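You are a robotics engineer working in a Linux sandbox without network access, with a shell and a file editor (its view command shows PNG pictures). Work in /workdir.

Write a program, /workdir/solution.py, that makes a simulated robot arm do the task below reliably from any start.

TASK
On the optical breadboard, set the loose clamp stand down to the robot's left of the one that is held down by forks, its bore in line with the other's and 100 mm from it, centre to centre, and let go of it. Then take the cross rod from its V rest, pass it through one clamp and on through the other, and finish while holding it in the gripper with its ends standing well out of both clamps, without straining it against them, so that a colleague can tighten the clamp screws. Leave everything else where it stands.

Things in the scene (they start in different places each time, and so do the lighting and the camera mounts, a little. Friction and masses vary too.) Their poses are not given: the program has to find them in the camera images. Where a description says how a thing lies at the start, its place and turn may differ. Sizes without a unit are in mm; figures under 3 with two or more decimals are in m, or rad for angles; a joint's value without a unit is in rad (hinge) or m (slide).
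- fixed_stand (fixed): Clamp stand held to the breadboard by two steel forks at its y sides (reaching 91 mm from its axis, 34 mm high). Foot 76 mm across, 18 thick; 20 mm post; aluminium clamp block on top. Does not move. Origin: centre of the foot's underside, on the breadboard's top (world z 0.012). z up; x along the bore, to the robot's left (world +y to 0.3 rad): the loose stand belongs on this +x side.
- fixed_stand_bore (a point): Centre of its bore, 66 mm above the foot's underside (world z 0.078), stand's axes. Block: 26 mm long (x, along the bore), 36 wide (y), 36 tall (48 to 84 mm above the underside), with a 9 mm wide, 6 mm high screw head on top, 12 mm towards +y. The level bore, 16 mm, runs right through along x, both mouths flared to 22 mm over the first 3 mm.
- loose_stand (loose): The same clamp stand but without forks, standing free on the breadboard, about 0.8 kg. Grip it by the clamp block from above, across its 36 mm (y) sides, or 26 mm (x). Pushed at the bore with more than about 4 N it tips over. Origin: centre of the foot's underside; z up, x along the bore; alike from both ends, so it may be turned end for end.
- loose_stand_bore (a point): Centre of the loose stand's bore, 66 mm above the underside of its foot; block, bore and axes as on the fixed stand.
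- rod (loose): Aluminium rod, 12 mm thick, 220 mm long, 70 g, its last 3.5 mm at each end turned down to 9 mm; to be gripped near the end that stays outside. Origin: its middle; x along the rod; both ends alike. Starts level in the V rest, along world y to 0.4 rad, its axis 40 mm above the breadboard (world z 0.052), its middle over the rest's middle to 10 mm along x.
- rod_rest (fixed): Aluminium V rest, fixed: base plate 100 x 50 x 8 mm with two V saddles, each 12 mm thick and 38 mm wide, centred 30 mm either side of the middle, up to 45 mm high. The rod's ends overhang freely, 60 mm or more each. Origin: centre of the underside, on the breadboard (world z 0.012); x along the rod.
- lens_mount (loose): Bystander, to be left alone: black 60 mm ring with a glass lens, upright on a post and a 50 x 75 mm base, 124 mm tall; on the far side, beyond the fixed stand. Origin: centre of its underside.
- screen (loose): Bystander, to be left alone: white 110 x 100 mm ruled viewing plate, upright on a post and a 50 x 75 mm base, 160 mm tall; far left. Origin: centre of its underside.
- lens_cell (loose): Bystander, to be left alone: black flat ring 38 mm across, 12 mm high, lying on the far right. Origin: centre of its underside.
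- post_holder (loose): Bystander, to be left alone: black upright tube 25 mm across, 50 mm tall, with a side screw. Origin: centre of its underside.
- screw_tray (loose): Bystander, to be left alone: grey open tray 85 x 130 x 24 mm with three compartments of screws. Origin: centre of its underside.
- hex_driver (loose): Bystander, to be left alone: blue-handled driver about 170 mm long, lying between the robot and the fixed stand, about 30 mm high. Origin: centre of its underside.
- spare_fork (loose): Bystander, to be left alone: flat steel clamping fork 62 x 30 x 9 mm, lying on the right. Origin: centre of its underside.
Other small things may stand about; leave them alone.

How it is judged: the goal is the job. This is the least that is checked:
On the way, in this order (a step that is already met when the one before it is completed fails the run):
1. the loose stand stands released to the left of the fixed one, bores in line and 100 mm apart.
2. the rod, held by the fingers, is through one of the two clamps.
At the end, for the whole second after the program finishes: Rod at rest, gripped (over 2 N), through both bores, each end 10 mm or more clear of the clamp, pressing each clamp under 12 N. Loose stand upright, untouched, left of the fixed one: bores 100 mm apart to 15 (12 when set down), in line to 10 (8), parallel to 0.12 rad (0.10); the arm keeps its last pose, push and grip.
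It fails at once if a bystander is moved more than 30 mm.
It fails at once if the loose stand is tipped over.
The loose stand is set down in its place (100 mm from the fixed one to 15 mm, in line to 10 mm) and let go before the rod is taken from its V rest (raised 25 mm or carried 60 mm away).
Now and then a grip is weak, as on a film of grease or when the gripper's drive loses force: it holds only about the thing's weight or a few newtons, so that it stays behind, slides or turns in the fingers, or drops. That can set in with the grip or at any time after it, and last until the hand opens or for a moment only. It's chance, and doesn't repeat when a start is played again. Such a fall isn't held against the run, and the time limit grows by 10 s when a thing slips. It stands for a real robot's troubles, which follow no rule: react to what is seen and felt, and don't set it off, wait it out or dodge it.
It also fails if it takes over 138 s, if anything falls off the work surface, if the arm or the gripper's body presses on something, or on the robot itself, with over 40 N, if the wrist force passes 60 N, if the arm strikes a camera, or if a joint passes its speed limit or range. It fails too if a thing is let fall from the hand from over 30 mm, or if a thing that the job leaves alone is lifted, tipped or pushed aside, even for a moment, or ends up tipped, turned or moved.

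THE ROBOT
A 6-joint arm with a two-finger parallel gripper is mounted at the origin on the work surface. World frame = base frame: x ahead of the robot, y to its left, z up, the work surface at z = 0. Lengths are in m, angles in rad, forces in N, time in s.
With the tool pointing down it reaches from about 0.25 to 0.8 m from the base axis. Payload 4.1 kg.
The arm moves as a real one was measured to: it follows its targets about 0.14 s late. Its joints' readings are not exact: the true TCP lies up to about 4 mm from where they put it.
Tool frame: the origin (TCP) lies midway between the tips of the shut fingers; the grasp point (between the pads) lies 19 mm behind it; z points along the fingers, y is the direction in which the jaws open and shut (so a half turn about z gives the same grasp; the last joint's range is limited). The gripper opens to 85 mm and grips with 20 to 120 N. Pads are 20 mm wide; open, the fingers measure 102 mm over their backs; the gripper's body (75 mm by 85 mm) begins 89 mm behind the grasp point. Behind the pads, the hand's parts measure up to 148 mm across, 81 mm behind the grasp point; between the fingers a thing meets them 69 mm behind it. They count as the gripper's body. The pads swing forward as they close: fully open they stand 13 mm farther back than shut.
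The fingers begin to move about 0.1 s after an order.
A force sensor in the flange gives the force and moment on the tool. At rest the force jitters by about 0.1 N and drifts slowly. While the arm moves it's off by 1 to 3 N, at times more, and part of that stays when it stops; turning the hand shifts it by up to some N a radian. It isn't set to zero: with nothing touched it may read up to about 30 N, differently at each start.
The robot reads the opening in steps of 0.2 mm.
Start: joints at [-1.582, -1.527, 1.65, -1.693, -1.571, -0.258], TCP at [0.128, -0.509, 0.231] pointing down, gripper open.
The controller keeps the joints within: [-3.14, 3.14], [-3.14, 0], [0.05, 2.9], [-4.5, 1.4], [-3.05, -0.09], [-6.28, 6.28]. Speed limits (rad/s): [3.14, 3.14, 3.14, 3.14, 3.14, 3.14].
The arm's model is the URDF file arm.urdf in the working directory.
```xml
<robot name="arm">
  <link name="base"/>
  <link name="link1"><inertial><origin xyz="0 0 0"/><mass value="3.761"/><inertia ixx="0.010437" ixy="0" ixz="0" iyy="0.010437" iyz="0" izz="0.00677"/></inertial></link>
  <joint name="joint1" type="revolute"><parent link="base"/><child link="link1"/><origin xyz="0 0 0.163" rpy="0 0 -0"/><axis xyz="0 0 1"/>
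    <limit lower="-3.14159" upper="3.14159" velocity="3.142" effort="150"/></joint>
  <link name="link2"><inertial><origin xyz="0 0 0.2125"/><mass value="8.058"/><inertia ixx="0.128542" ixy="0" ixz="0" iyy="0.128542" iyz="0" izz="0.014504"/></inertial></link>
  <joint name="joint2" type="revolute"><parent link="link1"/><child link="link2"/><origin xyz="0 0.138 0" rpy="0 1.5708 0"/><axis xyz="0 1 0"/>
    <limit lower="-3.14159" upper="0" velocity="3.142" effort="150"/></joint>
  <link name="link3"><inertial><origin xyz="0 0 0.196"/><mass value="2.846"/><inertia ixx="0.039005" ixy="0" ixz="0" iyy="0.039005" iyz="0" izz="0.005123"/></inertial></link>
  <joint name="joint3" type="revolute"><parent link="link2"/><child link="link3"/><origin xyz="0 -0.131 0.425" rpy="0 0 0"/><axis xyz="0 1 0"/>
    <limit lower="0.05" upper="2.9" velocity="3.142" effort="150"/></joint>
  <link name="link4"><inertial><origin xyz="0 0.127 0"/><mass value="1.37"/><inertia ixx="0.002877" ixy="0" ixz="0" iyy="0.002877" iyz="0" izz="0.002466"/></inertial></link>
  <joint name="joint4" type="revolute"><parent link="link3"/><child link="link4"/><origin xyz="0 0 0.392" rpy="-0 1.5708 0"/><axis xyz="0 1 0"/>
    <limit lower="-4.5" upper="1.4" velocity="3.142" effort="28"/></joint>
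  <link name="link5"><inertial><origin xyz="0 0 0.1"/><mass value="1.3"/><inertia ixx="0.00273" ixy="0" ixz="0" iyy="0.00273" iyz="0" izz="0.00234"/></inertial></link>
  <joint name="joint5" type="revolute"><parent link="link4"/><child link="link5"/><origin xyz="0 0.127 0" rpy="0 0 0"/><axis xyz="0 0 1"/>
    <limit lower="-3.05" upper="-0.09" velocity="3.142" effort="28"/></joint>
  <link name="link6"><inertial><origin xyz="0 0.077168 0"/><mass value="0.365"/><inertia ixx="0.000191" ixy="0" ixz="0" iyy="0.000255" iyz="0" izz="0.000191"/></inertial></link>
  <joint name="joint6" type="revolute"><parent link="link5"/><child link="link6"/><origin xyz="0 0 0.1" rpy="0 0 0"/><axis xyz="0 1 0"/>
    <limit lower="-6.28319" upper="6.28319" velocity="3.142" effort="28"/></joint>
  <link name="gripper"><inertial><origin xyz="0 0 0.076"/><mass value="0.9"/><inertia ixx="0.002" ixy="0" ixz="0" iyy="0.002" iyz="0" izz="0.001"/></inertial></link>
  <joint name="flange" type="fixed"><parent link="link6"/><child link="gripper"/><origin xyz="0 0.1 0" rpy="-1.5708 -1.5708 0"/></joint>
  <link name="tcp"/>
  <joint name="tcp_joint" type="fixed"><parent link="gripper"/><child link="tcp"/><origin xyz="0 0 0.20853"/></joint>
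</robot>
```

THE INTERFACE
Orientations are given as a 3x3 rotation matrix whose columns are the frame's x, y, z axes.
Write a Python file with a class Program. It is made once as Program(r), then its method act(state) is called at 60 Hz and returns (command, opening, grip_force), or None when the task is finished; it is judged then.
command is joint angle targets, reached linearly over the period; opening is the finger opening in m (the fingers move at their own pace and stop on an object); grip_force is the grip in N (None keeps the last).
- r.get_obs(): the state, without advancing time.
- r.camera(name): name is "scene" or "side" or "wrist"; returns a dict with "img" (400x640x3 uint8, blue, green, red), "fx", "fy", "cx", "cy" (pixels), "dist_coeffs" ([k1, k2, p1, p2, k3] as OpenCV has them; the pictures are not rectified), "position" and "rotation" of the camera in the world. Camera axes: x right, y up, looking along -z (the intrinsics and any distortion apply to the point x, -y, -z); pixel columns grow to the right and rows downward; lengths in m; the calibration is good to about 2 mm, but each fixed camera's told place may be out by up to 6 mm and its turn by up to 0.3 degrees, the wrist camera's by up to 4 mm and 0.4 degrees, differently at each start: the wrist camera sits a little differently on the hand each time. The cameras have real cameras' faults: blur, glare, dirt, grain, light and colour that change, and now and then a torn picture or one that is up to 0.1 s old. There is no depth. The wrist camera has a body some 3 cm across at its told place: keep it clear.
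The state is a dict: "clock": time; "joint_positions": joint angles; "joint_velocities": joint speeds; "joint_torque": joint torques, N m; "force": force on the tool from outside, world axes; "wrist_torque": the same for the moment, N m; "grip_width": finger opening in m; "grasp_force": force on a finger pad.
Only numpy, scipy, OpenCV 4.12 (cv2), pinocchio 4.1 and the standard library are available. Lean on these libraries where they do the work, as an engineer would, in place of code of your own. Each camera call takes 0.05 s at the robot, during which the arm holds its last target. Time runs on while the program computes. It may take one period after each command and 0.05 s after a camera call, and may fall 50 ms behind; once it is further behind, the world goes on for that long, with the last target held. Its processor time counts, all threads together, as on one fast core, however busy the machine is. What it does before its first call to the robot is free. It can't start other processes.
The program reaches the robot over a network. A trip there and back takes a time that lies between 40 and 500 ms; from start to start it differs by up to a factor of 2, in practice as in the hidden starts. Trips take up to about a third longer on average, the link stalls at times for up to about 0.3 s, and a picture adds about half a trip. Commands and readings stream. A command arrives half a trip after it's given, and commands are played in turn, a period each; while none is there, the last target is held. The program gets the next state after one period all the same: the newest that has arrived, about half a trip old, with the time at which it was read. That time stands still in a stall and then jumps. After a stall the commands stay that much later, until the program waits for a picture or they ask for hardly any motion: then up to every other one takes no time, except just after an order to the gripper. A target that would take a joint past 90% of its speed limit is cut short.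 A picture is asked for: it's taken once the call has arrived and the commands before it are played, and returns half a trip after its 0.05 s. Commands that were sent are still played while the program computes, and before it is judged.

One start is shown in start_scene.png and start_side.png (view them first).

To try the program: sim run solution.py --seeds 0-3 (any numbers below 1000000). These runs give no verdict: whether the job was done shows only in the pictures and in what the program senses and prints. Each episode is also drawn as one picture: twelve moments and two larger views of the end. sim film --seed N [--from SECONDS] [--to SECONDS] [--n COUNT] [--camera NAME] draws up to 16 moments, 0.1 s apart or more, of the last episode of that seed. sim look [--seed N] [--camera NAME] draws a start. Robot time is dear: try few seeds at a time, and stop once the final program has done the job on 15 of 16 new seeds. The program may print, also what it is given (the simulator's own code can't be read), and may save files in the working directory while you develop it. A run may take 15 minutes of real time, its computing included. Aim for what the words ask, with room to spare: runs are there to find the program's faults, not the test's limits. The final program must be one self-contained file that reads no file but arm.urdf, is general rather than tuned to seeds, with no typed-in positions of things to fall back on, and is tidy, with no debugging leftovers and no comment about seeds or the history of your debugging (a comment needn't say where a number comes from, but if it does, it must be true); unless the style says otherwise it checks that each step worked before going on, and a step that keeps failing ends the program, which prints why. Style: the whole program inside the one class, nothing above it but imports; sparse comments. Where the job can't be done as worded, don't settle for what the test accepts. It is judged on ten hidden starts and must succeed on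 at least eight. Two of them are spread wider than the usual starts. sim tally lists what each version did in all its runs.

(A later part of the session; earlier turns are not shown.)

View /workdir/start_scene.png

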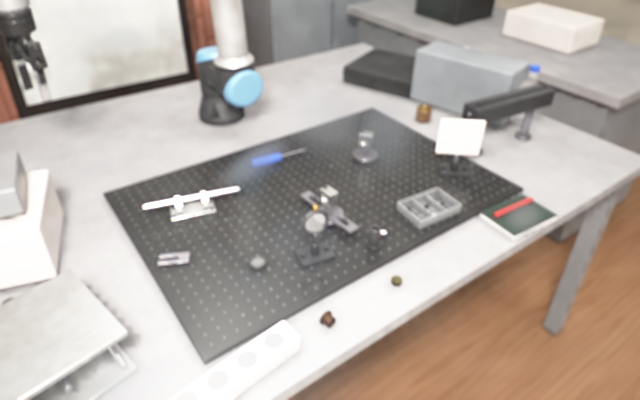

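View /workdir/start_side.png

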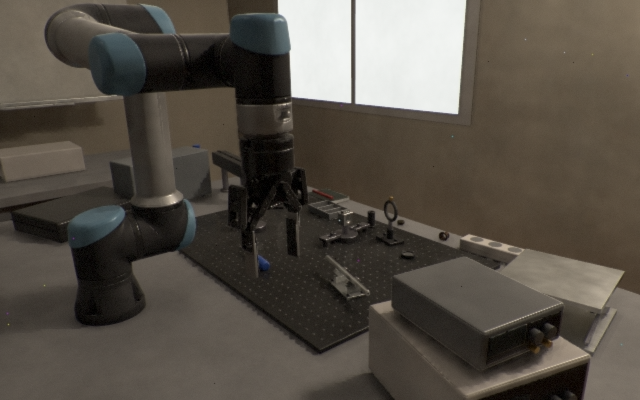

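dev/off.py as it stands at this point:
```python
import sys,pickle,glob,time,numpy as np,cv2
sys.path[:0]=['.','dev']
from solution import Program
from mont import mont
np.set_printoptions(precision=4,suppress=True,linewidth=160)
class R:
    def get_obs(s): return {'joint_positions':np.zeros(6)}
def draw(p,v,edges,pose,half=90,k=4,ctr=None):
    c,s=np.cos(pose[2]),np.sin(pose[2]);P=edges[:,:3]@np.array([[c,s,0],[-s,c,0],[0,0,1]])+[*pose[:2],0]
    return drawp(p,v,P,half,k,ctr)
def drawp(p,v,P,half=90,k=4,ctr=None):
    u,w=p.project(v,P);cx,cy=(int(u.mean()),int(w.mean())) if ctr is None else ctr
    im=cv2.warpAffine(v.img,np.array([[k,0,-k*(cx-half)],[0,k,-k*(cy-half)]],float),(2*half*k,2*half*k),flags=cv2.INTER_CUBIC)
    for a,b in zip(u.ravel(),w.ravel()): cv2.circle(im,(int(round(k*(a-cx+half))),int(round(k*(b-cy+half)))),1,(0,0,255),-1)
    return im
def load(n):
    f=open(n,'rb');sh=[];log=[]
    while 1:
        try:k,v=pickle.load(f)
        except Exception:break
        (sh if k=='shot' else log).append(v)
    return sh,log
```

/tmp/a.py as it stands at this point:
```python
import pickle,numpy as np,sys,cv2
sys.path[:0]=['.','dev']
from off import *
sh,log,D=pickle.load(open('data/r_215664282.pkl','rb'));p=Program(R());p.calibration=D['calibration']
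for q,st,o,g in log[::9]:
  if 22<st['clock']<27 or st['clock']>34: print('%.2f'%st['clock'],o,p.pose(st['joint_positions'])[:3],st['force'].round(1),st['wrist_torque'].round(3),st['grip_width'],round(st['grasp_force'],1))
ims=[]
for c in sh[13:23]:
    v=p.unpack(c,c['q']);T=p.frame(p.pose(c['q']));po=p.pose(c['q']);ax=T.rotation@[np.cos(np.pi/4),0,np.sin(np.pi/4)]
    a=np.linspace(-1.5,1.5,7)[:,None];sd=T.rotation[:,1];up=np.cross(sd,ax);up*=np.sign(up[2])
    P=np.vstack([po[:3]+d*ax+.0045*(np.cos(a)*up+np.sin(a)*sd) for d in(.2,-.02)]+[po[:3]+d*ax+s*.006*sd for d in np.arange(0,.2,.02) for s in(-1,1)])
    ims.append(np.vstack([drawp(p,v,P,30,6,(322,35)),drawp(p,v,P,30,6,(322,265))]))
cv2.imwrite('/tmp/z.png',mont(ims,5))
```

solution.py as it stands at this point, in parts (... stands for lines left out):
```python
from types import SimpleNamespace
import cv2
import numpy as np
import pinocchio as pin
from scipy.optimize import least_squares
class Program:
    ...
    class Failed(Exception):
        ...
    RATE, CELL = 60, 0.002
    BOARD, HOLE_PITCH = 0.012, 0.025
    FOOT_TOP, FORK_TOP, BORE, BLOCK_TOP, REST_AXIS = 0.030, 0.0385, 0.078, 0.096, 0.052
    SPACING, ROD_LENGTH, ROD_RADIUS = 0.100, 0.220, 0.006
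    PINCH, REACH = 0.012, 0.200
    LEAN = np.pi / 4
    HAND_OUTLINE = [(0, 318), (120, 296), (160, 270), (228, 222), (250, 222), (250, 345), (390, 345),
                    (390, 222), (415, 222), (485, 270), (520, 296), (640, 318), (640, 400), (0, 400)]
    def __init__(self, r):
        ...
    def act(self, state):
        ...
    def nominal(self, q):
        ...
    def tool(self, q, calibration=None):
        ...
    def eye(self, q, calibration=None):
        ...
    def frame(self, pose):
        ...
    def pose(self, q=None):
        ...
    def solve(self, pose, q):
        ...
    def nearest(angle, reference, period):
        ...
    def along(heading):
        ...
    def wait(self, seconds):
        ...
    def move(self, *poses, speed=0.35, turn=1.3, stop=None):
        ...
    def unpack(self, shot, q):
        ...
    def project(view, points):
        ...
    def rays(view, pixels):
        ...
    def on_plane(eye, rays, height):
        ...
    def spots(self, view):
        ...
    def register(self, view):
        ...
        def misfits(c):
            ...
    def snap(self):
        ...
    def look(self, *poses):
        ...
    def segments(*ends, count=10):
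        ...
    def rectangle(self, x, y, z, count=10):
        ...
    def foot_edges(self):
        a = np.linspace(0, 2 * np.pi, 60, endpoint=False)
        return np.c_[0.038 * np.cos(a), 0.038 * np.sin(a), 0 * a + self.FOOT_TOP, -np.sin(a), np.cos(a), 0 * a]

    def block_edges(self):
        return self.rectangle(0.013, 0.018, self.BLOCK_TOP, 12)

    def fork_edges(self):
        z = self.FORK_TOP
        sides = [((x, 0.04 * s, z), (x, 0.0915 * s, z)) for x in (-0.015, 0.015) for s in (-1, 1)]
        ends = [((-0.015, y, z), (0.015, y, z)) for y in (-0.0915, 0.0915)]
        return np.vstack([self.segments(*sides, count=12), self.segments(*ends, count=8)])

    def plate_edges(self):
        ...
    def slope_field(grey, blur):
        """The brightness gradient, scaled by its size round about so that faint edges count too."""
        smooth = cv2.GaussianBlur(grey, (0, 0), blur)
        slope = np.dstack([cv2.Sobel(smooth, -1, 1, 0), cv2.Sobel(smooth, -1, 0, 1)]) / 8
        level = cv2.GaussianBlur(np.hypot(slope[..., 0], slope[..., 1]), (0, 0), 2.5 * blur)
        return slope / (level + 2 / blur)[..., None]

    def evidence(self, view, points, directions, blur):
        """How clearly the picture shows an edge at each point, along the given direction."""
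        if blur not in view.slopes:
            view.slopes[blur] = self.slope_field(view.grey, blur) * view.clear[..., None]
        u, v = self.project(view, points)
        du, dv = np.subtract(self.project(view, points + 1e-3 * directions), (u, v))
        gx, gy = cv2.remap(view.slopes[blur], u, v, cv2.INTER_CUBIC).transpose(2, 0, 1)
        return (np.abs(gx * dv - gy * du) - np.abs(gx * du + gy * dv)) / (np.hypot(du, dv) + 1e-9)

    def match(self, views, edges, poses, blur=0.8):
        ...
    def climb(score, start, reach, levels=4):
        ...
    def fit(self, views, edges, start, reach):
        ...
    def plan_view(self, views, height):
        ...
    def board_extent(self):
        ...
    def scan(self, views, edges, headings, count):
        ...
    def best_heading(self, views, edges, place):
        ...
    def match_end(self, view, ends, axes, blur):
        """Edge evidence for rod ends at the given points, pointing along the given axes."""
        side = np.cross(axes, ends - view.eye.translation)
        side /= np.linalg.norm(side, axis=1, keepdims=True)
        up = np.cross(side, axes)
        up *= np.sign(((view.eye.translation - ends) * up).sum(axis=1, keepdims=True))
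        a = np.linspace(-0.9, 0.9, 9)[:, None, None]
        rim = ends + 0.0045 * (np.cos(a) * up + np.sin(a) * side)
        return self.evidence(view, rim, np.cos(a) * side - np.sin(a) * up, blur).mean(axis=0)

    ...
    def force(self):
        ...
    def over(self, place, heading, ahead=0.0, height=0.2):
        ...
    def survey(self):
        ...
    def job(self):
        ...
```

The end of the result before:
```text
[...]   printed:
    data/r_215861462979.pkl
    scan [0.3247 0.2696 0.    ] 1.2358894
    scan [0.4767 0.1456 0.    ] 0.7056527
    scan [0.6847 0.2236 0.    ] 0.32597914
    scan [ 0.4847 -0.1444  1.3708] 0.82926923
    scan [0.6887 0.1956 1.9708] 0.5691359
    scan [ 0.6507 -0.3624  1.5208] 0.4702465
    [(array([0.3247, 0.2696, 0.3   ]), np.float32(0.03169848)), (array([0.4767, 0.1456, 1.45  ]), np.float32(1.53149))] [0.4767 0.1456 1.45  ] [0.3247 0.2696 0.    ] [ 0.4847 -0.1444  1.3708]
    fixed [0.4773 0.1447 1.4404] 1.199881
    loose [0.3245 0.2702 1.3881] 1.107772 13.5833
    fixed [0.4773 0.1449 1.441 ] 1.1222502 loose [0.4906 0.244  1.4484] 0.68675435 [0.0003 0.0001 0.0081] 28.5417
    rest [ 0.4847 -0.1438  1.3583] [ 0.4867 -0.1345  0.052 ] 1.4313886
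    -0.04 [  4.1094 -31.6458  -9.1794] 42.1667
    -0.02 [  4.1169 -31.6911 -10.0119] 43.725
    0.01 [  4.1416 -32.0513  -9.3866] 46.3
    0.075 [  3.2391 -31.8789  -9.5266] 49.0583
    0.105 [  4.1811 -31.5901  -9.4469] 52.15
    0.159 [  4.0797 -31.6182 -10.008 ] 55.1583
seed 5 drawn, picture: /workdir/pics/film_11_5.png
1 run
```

```bash
cd /workdir; cat > /tmp/a.py <<'E'
import pickle,numpy as np,sys,cv2
sys.path[:0]=['.','dev']
from off import *
ims=[];o2=[]
for fn in ['data/r_215747011490.pkl','data/r_215861462979.pkl']:
  sh,log=load(fn);p=Program(R())
  for i,c in enumerate(sh):
    p.opening=c['opening'];v=p.unpack(c,c['q']);c['v']=v
    if i not in(6,7,8):p.register(v)
  t0=sh[13]['clock']
  if '7470' in fn:
   for q,st,o,g in log[::5]:
    if t0+.3<st['clock']<t0+4.3 or st['clock']>51.6: print('%.2f'%st['clock'],o,p.pose(st['joint_positions'])[:3],st['force'].round(1),st['wrist_torque'].round(3),st['grip_width'],round(st['grasp_force'],1))
  for c in sh[13:18]:
    v=c['v'];T=p.frame(p.pose(c['q']));po=p.pose(c['q']);ax=T.rotation@[np.cos(np.pi/4),0,np.sin(np.pi/4)]
    a=np.linspace(-1.5,1.5,7)[:,None];sd=T.rotation[:,1];up=np.cross(sd,ax);up*=np.sign(up[2])
    P=np.vstack([po[:3]+d*ax+.0045*(np.cos(a)*up+np.sin(a)*sd) for d in(.2,-.02)]+[po[:3]+d*ax+s*.006*sd for d in np.arange(0,.2,.02) for s in(-1,1)])
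    ims.append(np.vstack([drawp(p,v,P,30,6,(322,35)),drawp(p,v,P,30,6,(322,265))]))
  E=np.vstack([p.foot_edges(),p.block_edges()]);po=[0.5307,0.0902,1.7822] if '7470' in fn else [0.4906,0.244,1.4484]
  o2+=[draw(p,sh[9]['v'],E,po,60,5),cv2.resize(sh[10]['img'][:,120:520],(600,600)),cv2.resize(sh[8]['img'][100:,170:470],(600,600))]
cv2.imwrite('/tmp/z.png',mont(ims,5));cv2.imwrite('/tmp/y.png',mont(o2,3))
E
python3 /tmp/a.py
```

View /tmp/z.png

View /tmp/y.png

```text
40.21 0.0 [0.464  0.2558 0.0519] [-4.9 -8.3 -3.2] [-1.181 -0.069  0.047] 0.039928000000000005 0.0
40.27 0.0 [0.464  0.2558 0.0519] [-4.7 -8.7 -3.4] [-1.186 -0.059  0.03 ] 0.039928000000000005 0.0
40.36 0.0 [0.464  0.2558 0.0519] [-4.8 -8.6 -3.4] [-1.189 -0.06   0.025] 0.039928000000000005 0.0
40.40 0.0 [0.464  0.2558 0.0519] [-4.8 -8.5 -3.3] [-1.182 -0.068  0.049] 0.03864 0.0
40.54 0.0 [0.464  0.2558 0.0519] [-4.8 -8.2 -3.5] [-1.211 -0.044  0.036] 0.017871 0.0
40.62 0.0 [0.464  0.2558 0.052 ] [-5.3 -8.8 -2.2] [-0.976  0.097  0.19 ] 0.00644 70.5
40.71 0.0 [0.464  0.2558 0.052 ] [-5.4 -8.6 -2.4] [-1.013  0.088  0.162] 0.00644 71.6
40.79 0.0 [0.464  0.2558 0.052 ] [-5.2 -8.3 -2.5] [-0.993  0.08   0.196] 0.00644 71.2
40.87 0.0 [0.464  0.2558 0.052 ] [-4.8 -8.1 -3.3] [-1.159 -0.025  0.067] 0.010948000000000001 10.8
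40.94 0.0 [0.464  0.2558 0.0519] [-4.8 -8.1 -3.1] [-1.126 -0.033  0.057] 0.010948000000000001 10.8
41.02 0.0 [0.464  0.2558 0.052 ] [-4.7 -8.  -3.2] [-1.136 -0.037  0.057] 0.010948000000000001 10.8
41.10 0.0 [0.464  0.2558 0.0519] [-4.8 -8.1 -3.3] [-1.131 -0.05   0.051] 0.010948000000000001 10.8
41.96 0.0 [0.464  0.2558 0.052 ] [-4.8 -8.1 -3.1] [-1.15  -0.029  0.07 ] 0.010948000000000001 12.0
42.03 0.0 [0.464  0.2558 0.0519] [-4.6 -8.  -3.1] [-1.13  -0.023  0.059] 0.010948000000000001 12.0
42.11 0.0 [0.464  0.2558 0.0519] [-4.8 -8.  -3. ] [-1.125 -0.016  0.069] 0.010948000000000001 12.0
42.20 0.0 [0.464  0.2558 0.0519] [-4.8 -8.  -3.2] [-1.14  -0.022  0.05 ] 0.010948000000000001 12.0
42.29 0.0 [0.464  0.2558 0.052 ] [-4.9 -8.1 -3. ] [-1.116 -0.033  0.058] 0.010948000000000001 12.0
42.36 0.0 [0.464  0.2558 0.0519] [-4.7 -8.1 -3.1] [-1.14  -0.009  0.063] 0.010948000000000001 12.0
42.45 0.0 [0.464  0.2558 0.0519] [-4.9 -8.1 -2.9] [-1.127 -0.005  0.062] 0.010948000000000001 12.0
42.53 0.0 [0.464  0.2558 0.052 ] [-4.5 -8.  -3.7] [-1.202 -0.048  0.01 ] 0.010948000000000001 12.0
42.60 0.0 [0.464  0.2558 0.0524] [-4.6 -8.  -3.9] [-1.27  -0.101 -0.07 ] 0.010948000000000001 12.0
42.70 0.0 [0.464  0.2558 0.0549] [-4.  -8.2 -4.8] [-1.261 -0.137 -0.079] 0.010948000000000001 12.0
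42.77 0.0 [0.464  0.2558 0.058 ] [-4.9 -9.2 -4.8] [-1.223 -0.115 -0.056] 0.010948000000000001 12.0
42.87 0.0 [0.464  0.2557 0.0635] [-5.7 -9.2 -6. ] [-1.424 -0.074  0.061] 0.006118 75.2
42.92 0.0 [0.4639 0.2557 0.0664] [-4.9 -7.9 -4.8] [-1.429 -0.058  0.046] 0.006118 75.2
43.74 0.0 [0.4639 0.2557 0.0818] [-4.6 -8.1 -5. ] [-1.433 -0.055  0.034] 0.006118 75.2
43.82 0.0 [0.4639 0.2557 0.0818] [-4.5 -8.  -5. ] [-1.423 -0.057  0.037] 0.006118 75.2
43.92 0.0 [0.4639 0.2557 0.0818] [-4.3 -8.1 -4.9] [-1.423 -0.059  0.047] 0.006118 75.2
43.99 0.0 [0.4639 0.2557 0.0818] [-4.6 -8.  -4.7] [-1.414 -0.064  0.044] 0.006118 75.2
44.08 0.0 [0.4639 0.2557 0.0818] [-4.5 -8.2 -4.7] [-1.42  -0.071  0.035] 0.006118 75.2
51.62 0.0 [ 0.6124 -0.2202  0.0779] [-4.1 -9.5 -4. ] [-1.365 -0.388  0.042] 0.006118 75.2
51.73 0.0 [ 0.6124 -0.2202  0.0779] [-4.1 -9.3 -3.8] [-1.359 -0.391  0.051] 0.006118 75.2
51.79 0.0 [ 0.6124 -0.2202  0.0779] [-4.3 -9.3 -3.8] [-1.354 -0.387  0.051] 0.006118 75.2
51.89 0.0 [ 0.6124 -0.2202  0.0779] [-4.2 -9.4 -3.9] [-1.363 -0.4    0.057] 0.006118 75.2
51.99 0.0 [ 0.6123 -0.2198  0.0779] [-4.3 -9.4 -4. ] [-1.372 -0.401  0.062] 0.006118 75.2
52.07 0.0 [ 0.612  -0.2188  0.0779] [ -4.8 -10.3  -4.5] [-1.352 -0.395  0.081] 0.006118 75.2
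52.16 0.0 [ 0.6116 -0.2172  0.0778] [-4.2 -9.4 -4.1] [-1.361 -0.393  0.052] 0.006118 75.2
52.23 0.0 [ 0.6113 -0.216   0.0779] [-4.6 -9.9 -4.2] [-1.354 -0.406  0.072] 0.006118 75.2
52.33 0.0 [ 0.6109 -0.2145  0.0779] [ -4.5 -10.1  -4.2] [-1.348 -0.389  0.057] 0.006118 75.2
52.40 0.0 [ 0.6105 -0.2131  0.0779] [-4.2 -9.4 -4. ] [-1.367 -0.394  0.065] 0.006118 75.2
52.46 0.0 [ 0.6104 -0.2124  0.0778] [ -2.5 -19.1  -3.2] [-3.211 -0.884  0.084] 0.006118 75.7
52.52 0.0 [ 0.6103 -0.2122  0.0779] [ -0.1 -26.9  -2.2] [-4.643 -1.281  0.063] 0.006118 76.1
```

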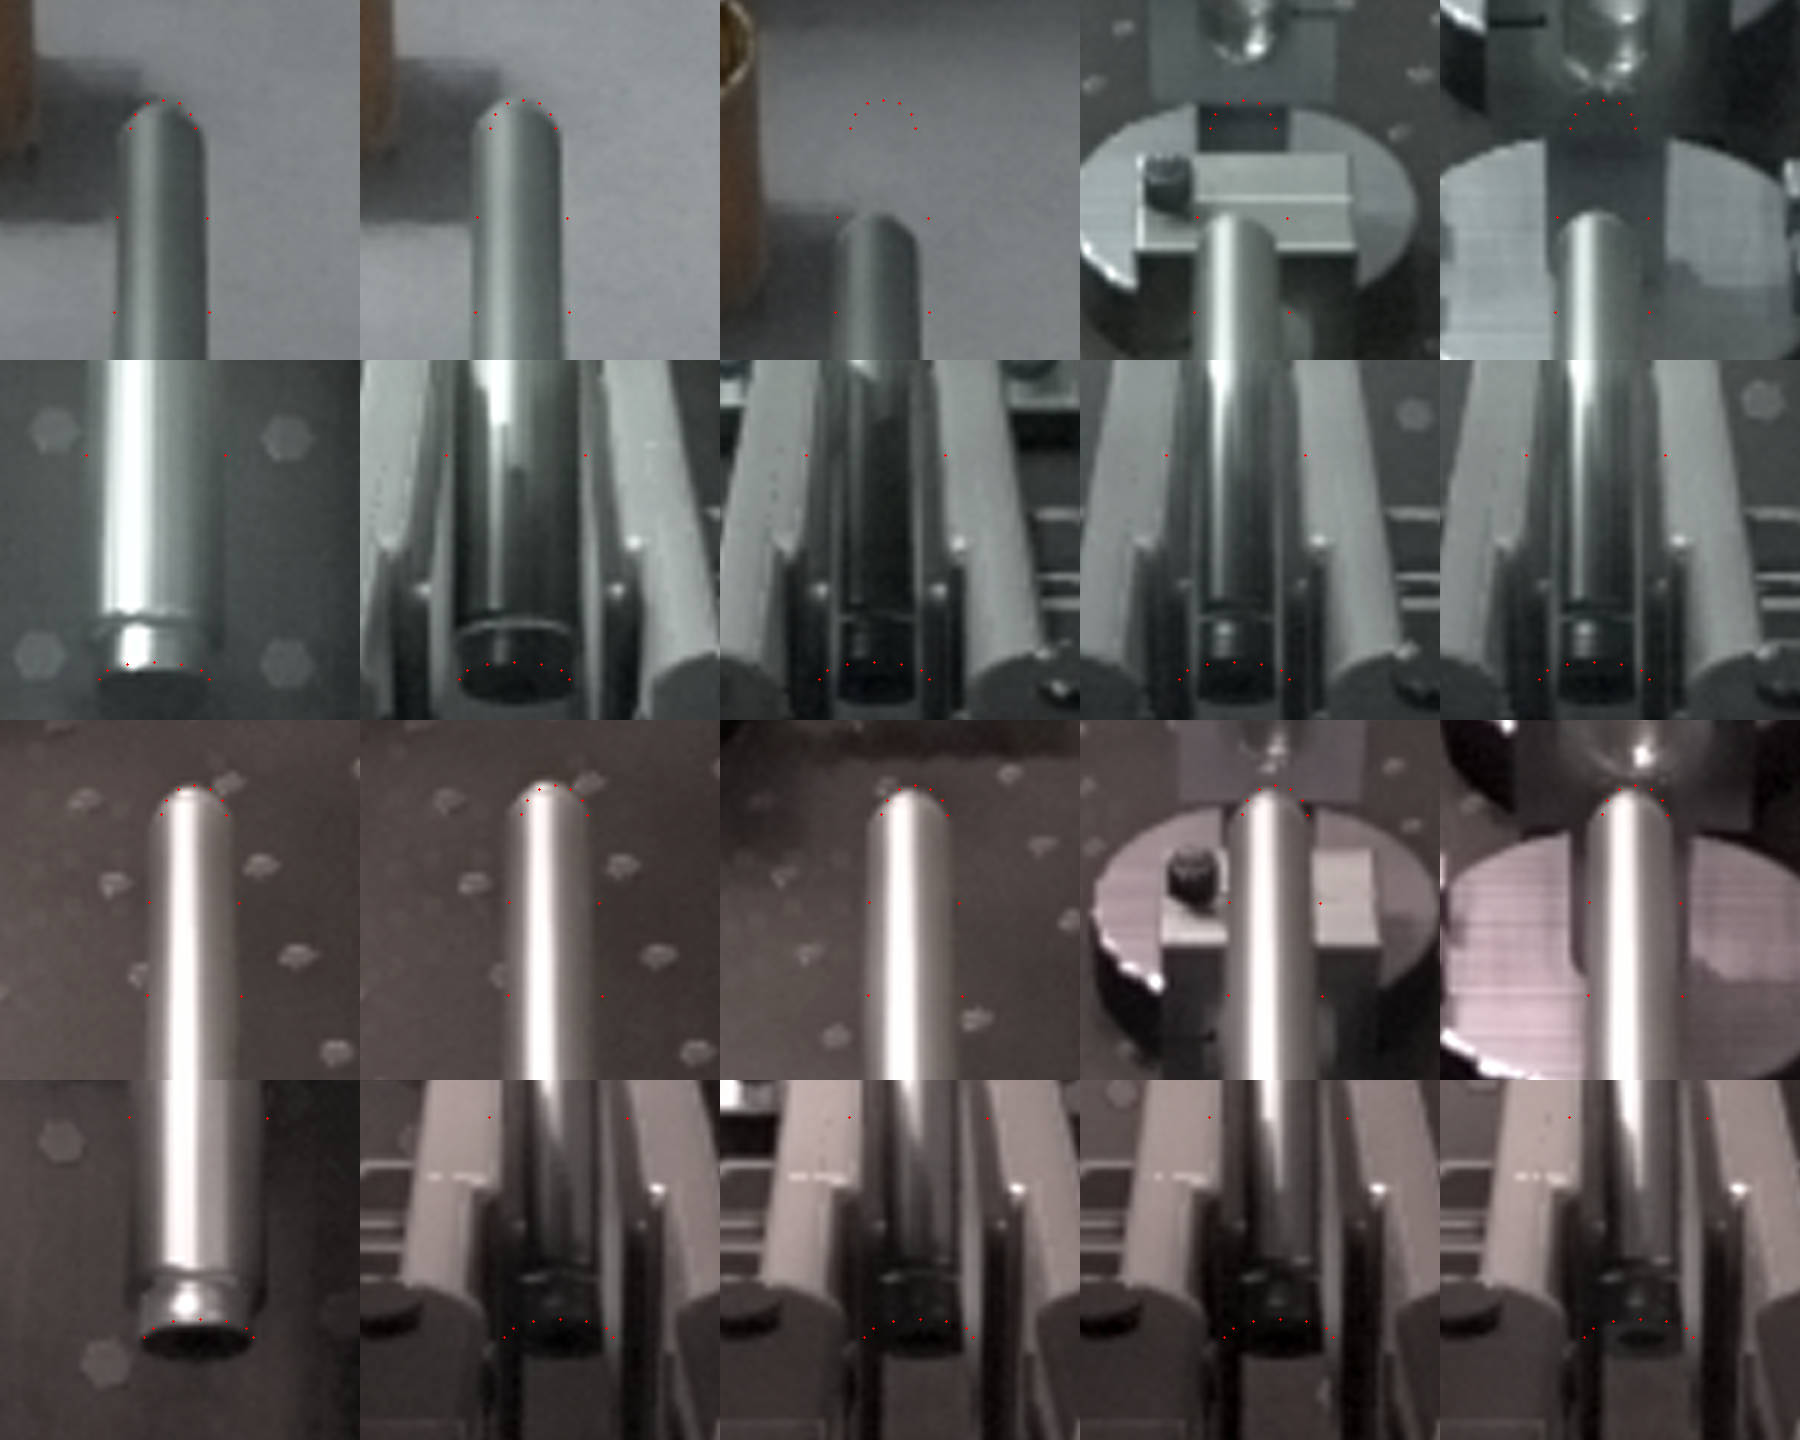

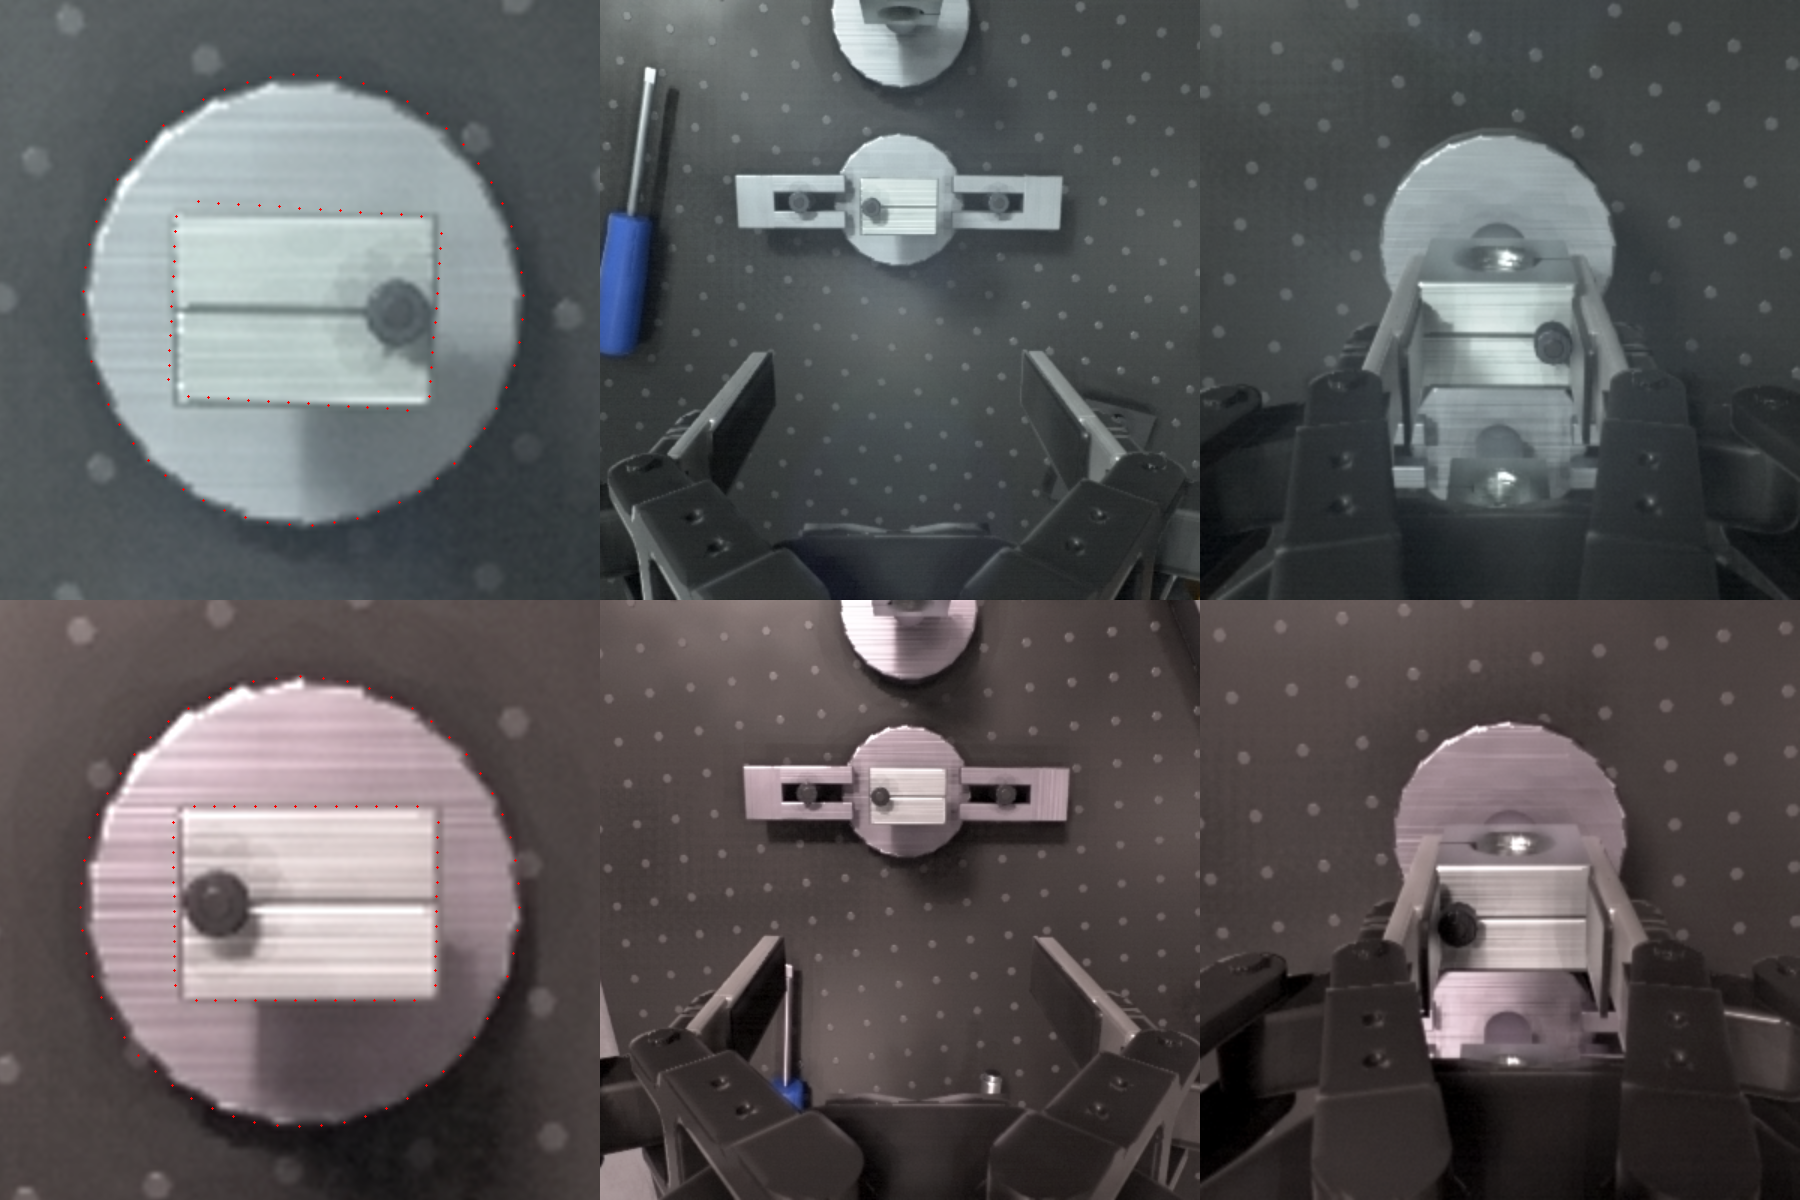

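```bash
cd /workdir; python3 - <<'E'
s=open('solution.py').read()
def rep(a,b):
    global s
    assert a in s,a
    s=s.replace(a,b)
rep('''    def evidence(self, view, points, directions, blur):
        """How clearly the picture shows an edge at each point, along the given direction."""''','''    def evidence(self, view, points, directions, blur, reverse=0.3):
        """How clearly each point lies on an edge that runs along its direction, bright on the left."""''')
rep('''        return (np.abs(gx * dv - gy * du) - np''','''        across = gx * dv - gy * du
        return (np.maximum(across, -reverse * across) - np''')
rep('''        sides = [((x, 0.04 * s, z), (x, 0.0915 * s, z)) for x in (-0.015, 0.015) for s in (-1, 1)]
        ends = [((-0.015, y, z), (0.015, y, z)) for y in (-0.0915, 0.0915)]
        return np.vstack([self.segments(*sides, count=12), self.segments(*ends, count=8)])
''','''        path = np.array([(0.015, 0.04, z), (0.015, 0.0915, z), (-0.015, 0.0915, z), (-0.015, 0.04, z)])
        return np.vstack([self.segments(*zip(p, p[1:])) for p in (path, path * [-1, -1, 1])])
''')
rep("0.038 * np.cos(a), 0.038 * np.sin(a)","0.0376 * np.cos(a), 0.0376 * np.sin(a)")
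rep("self.rectangle(0.013, 0.018,","self.rectangle(0.0127, 0.0177,")
rep("np.cos(a) * side - np.sin(a) * up, blur)","np.cos(a) * side - np.sin(a) * up, blur, 1)")
rep('''    # Steps
''','''    def held_rod(self, view, droops, skews):
        """The grip point and the rod's directions when it hangs down and aside by the given angles."""
        frame = self.tool(view.q)
        pitch = self.LEAN + np.asarray(droops)
        axes = np.stack(np.broadcast_arrays(np.cos(pitch), skews, np.sin(pitch)), axis=-1) @ frame.rotation.T
        return frame.translation - self.PINCH * frame.rotation[:, 2], axes

    def see_skew(self, view, droop):
        skews = np.linspace(-0.01, 0.01, 41)
        grip, axes = self.held_rod(view, droop, skews)
        spine = grip + np.linspace(0.07, self.REACH - 0.006, 60)[:, None, None] * axes
        side = self.ROD_RADIUS * self.tool(view.q).rotation[:, 1]
        left, right = (self.evidence(view, spine + s * side, axes, 0.6, 1).mean(axis=0) for s in (-1, 1))
        return skews[np.argmax(np.minimum(left, right) + 0.3 * (left + right))]

    def see_droop(self, view, skew):
        """How far the held rod has turned down in the fingers, from where its lengthwise stripes end."""
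        droops = np.arange(-0.06, 0.85, 0.002)
        grip, axes = self.held_rod(view, droops, skew)
        rim = self.match_end(view, grip + self.REACH * axes, axes, 0.8)
        striped = np.cumsum(np.clip(-rim - 0.15, -0.4, 0.4)[::-1])[::-1]
        score = rim + 0.25 * np.r_[striped[6:], np.zeros(6)]
        self.dbg = droops, rim, score
        return droops[np.argmax(score)]

    # Steps
''')
open('solution.py','w').write(s)
E
cat > /tmp/a.py <<'E'
import pickle,numpy as np,sys,cv2
sys.path[:0]=['.','dev']
from off import *
import matplotlib; matplotlib.use('Agg')
E
cat > /tmp/a.py <<'E'
import pickle,numpy as np,sys,cv2
sys.path[:0]=['.','dev']
from off import *
pl=[]
for fn,po in [('data/r_215747011490.pkl',[0.5307,0.0902,1.8388]),('data/r_215861462979.pkl',[0.4906,0.244,1.441]),('data/r_215664282.pkl',[.553,.1183,1.3275])]:
  sh,log=load(fn) if '4282' not in fn else pickle.load(open(fn,'rb'))[:2];p=Program(R());V=[]
  for i,c in enumerate(sh):
    p.opening=c['opening'];v=p.unpack(c,c['q']);V.append(v)
    if i not in(6,7,8):p.register(v);print(v.stat[1],round(v.stat[2],2),end='; ')
  print()
  E=np.vstack([p.foot_edges(),p.block_edges()])
  for vs in([9],[10],[9,10],[11]):
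    r=p.fit([V[i] for i in vs],E,po,(.005,.005,.06));print(vs,(r[0]-po)*1e3,r[1])
  for c in p.scan(V[:3],p.plate_edges(),np.pi/2+np.arange(-.6,.61,.05),3):print(p.fit(V[:3],p.plate_edges(),c,(.003,.003,.03)))
  for v in V[13:]:
    d=p.see_droop(v,0);k=p.see_skew(v,d);d2=p.see_droop(v,k);print('%.3f %.4f %.3f'%(d,k,d2),p.dbg[1][p.dbg[2].argmax()].round(2))
    im=np.full((150,460,3),255,np.uint8);cv2.line(im,(0,75),(460,75),(200,200,200));cv2.polylines(im,[np.c_[np.arange(len(p.dbg[1])),75-35*p.dbg[1]].astype(np.int32)],False,(0,0,0));cv2.line(im,(int(p.dbg[2].argmax()),0),(int(p.dbg[2].argmax()),20),(0,0,255));pl.append(im)
cv2.imwrite('/tmp/z.png',mont(pl,4))
E
python3 /tmp/a.py
```

View /tmp/z.png

```text
378 0.14; 532 0.13; 369 0.12; 268 0.18; 235 0.17; 176 0.19; 197 0.14; 204 0.16; 171 0.15; 94 0.2; 116 0.3; 114 0.27; 113 0.24; 223 0.26; 159 0.32; 165 0.33; 
[9] [  0.4571  -0.36   -18.    ] 1.1547871
[10] [ 0.0686 -0.2171 69.3257] 0.44969916
[9, 10] [  0.4     -0.36   -20.4686] 0.79748255
[11] [ -2.1229   5.9543 -41.8286] 0.01242482
scan [0.4614 0.3385 1.5708] 0.75615233
scan [0.7034 0.4065 1.1208] 0.50125873
scan [ 0.5794 -0.3775  1.3708] 0.4737945
(array([0.4613, 0.3395, 1.6044]), np.float32(0.60794324))
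(array([0.7033, 0.4068, 1.1363]), np.float32(0.21585308))
(array([ 0.5783, -0.3777,  1.3475]), np.float32(0.32592627))
0.002 -0.0005 0.002 0.97
-0.002 -0.0040 -0.002 0.84
0.086 -0.0035 0.084 0.76
0.078 -0.0090 0.084 0.3
0.080 -0.0080 0.082 1.17
0.084 -0.0075 0.084 1.1
314 0.16; 429 0.15; 341 0.13; 230 0.17; 156 0.15; 118 0.14; 160 0.17; 165 0.18; 206 0.14; 242 0.2; 163 0.25; 167 0.26; 198 0.2; 223 0.19; 173 0.22; 168 0.2; 160 0.24; 161 0.23; 161 0.24; 148 0.25; 
[9] [ 0.4971 -0.2171 17.4686] 1.2436928
[10] [ 0.8214  0.2857 54.6   ] 0.41656712
[9, 10] [ 0.5429 -0.1714 19.7143] 0.81749886
[11] [ -7.32  -7.32 -87.84] 0.0
scan [ 0.4847 -0.1444  1.3708] 0.8093588
scan [0.6887 0.1956 1.9708] 0.55947924
scan [ 0.6507 -0.3624  1.5208] 0.46816432
(array([ 0.4846, -0.1437,  1.3575]), np.float32(0.99814814))
(array([0.6885, 0.1967, 1.9657]), np.float32(0.2458901))
(array([ 0.6506, -0.3626,  1.5086]), np.float32(0.32230327))
0.000 -0.0020 0.000 1.22
-0.004 -0.0040 -0.004 1.2
0.004 -0.0065 0.004 1.12
0.002 -0.0015 0.002 0.78
0.004 -0.0035 0.004 1.12
0.004 -0.0035 0.006 0.55
0.100 -0.0015 0.100 0.56
0.380 -0.0100 0.382 0.27
0.548 -0.0100 0.548 0.17
0.800 -0.0100 0.298 0.57
296 0.14; 442 0.13; 352 0.12; 208 0.19; 143 0.14; 105 0.12; 185 0.15; 198 0.19; 204 0.17; 146 0.2; 127 0.3; 126 0.28; 144 0.24; 208 0.24; 168 0.24; 175 0.28; 174 0.27; 170 0.25; 171 0.24; 164 0.25; 
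[9] [-0.0686 -0.0457  0.8229] 1.2526091
[10] [-0.36   -0.1714 -0.1371] 0.5510847
[9, 10] [-0.1143 -0.1143  1.5086] 0.8973522
[11] [-0.3543  0.65    6.12  ] 0.7651398
scan [0.4411 0.2394 1.2708] 0.7442094
scan [ 0.3271 -0.3346  1.4208] 0.59011346
scan [ 0.3171 -0.4046  1.4208] 0.5141735
(array([0.4413, 0.2383, 1.2912]), np.float32(0.8651131))
(array([ 0.3272, -0.3348,  1.4228]), np.float32(0.2707641))
(array([ 0.3181, -0.4033,  1.45  ]), np.float32(0.17876013))
0.000 -0.0025 0.000 1.06
-0.004 -0.0055 -0.004 1.04
0.002 -0.0040 0.002 0.59
0.004 -0.0055 0.004 1.44
0.004 -0.0060 0.004 1.39
-0.030 -0.0075 -0.030 0.25
0.116 -0.0015 0.116 0.18
0.410 -0.0100 0.318 0.38
0.442 -0.0100 0.484 0.41
0.834 -0.0100 0.240 0.48
```

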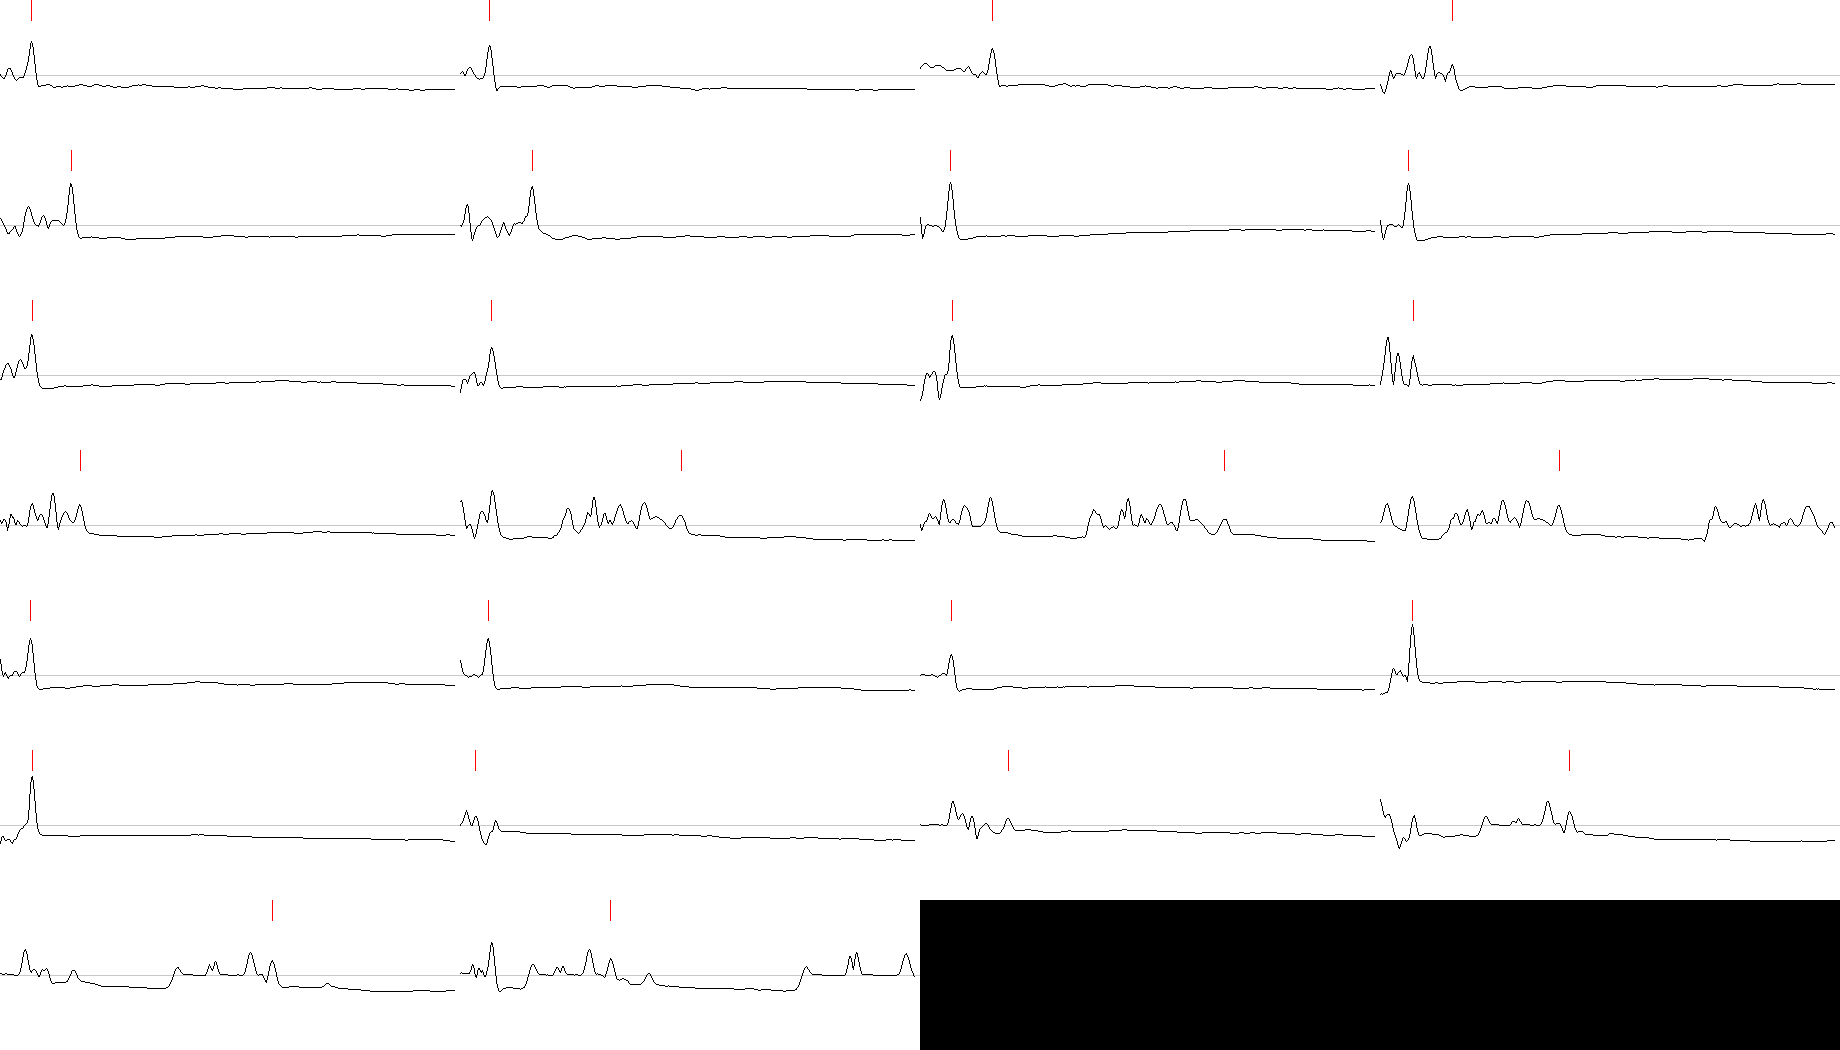

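```bash
cd /workdir; cat > /tmp/a.py <<'E'
import numpy as np,sys,cv2
sys.path[:0]=['.','dev']
from off import *
B=np.float32([[.275,-.445],[.275,.445],[.865,.445],[.865,-.445]])
for c,f in [([(108,141),(382,51),(533,132),(205,310)],(325,135)),([(705,130),(975,47),(1130,130),(795,308)],(947,100)),([(1305,137),(1575,47),(1732,127),(1405,308)],(1505,165)),([(110,458),(385,372),(540,455),(205,625)],(325,430)),([(718,458),(990,375),(1140,455),(815,625)],(935,441)),([(1300,455),(1575,372),(1728,452),(1398,627)],(1512,468)),([(102,769),(373,679),(527,760),(203,940)],(300,775)),([(710,772),(982,688),(1135,770),(805,947)],(868,760)),([(1315,771),(1585,687),(1738,776),(1408,945)],(1545,788)),([(115,1098),(382,1010),(535,1090),(210,1265)],(338,1085)),([(706,1087),(975,1006),(1127,1088),(803,1258)],(912,1078)),([(1303,1095),(1572,1008),(1728,1090),(1402,1265)],(1588,1088))]:
    print(cv2.perspectiveTransform(np.float32([[f]]),cv2.getPerspectiveTransform(np.float32(c),B))[0,0].round(2),end='')
print();p=Program(R())
q0=np.array([-0.2,-1.5,1.8,-1.87,-1.57,-1.77])
for z in(.078,.32):
 for h in(1.27,1.57,1.87):
  print(z,h)
  for y in(-.2,-.1,0,.1):
    row=[]
    for x in(.4,.5,.55,.6,.65,.7):
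        g=np.r_[np.array([x,y])-.24*p.along(h),z,h,.785];q=q0.copy();a=p.pose(q0)
        try:
            for t in np.linspace(0,1,30):q=p.solve(a+(g-a)*t,q)
            row.append('%.2f/%.1f'%(q[2],q[4]))
        except Exception:row.append('   --    ')
    print('  ',y,*row)
E
python3 /tmp/a.py
```

```text
[0.57 0.01][0.5  0.15][ 0.66 -0.1 ][0.47 0.07][0.51 0.05][ 0.61 -0.05][ 0.58 -0.06][ 0.45 -0.09][0.64 0.01][0.56 0.05][0.52 0.01][0.66 0.16]
0.078 1.27
   -0.2 1.40/-1.2 1.24/-1.1 1.14/-1.1 1.01/-1.1 0.86/-1.0 0.66/-1.0
   -0.1 1.71/-1.2 1.56/-1.1 1.47/-1.1 1.36/-1.0 1.23/-1.0 1.09/-1.0
   0 1.97/-1.2 1.82/-1.1 1.73/-1.0 1.62/-1.0 1.50/-0.9 1.37/-0.9
   0.1 2.19/-1.1 2.04/-1.0 1.94/-1.0 1.84/-0.9 1.72/-0.9 1.59/-0.9
0.078 1.57
   -0.2 1.06/-1.3 0.77/-1.2 0.54/-1.2    --        --        --    
   -0.1 1.41/-1.3 1.17/-1.2 1.02/-1.2 0.83/-1.1 0.58/-1.1    --    
   0 1.68/-1.2 1.46/-1.1 1.32/-1.1 1.17/-1.1 0.99/-1.0 0.76/-1.0
   0.1 1.90/-1.2 1.68/-1.1 1.55/-1.0 1.40/-1.0 1.24/-1.0 1.05/-1.0
0.078 1.87
   -0.2 0.70/-1.4    --        --        --        --        --    
   -0.1 1.11/-1.4 0.72/-1.3 0.38/-1.3    --        --        --    
   0 1.39/-1.3 1.07/-1.2 0.85/-1.2 0.56/-1.2    --        --    
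   0.1 1.60/-1.2 1.30/-1.2 1.11/-1.1 0.89/-1.1 0.60/-1.1    --    
0.32 1.27
   -0.2 0.90/-1.2 0.69/-1.1 0.53/-1.1 0.24/-1.1    --        --    
   -0.1 1.25/-1.2 1.10/-1.1 0.99/-1.1 0.86/-1.0 0.70/-1.0 0.46/-1.0
   0 1.51/-1.2 1.37/-1.1 1.29/-1.0 1.18/-1.0 1.05/-0.9 0.90/-0.9
   0.1 1.71/-1.1 1.58/-1.0 1.50/-1.0 1.41/-0.9 1.30/-0.9 1.16/-0.9
0.32 1.57
   -0.2 0.34/-1.3    --        --        --        --        --    
   -0.1 0.91/-1.3 0.57/-1.2 0.23/-1.2    --        --        --    
   0 1.22/-1.2 0.97/-1.1 0.81/-1.1 0.58/-1.1 0.12/-1.0    --    
   0.1 1.45/-1.2 1.23/-1.1 1.09/-1.0 0.92/-1.0 0.71/-1.0 0.39/-1.0
0.32 1.87
   -0.2    --        --        --        --        --        --    
   -0.1 0.45/-1.4    --        --        --        --        --    
   0 0.88/-1.3 0.36/-1.2    --        --        --        --    
   0.1 1.13/-1.2 0.77/-1.2 0.48/-1.1    --        --        --
```

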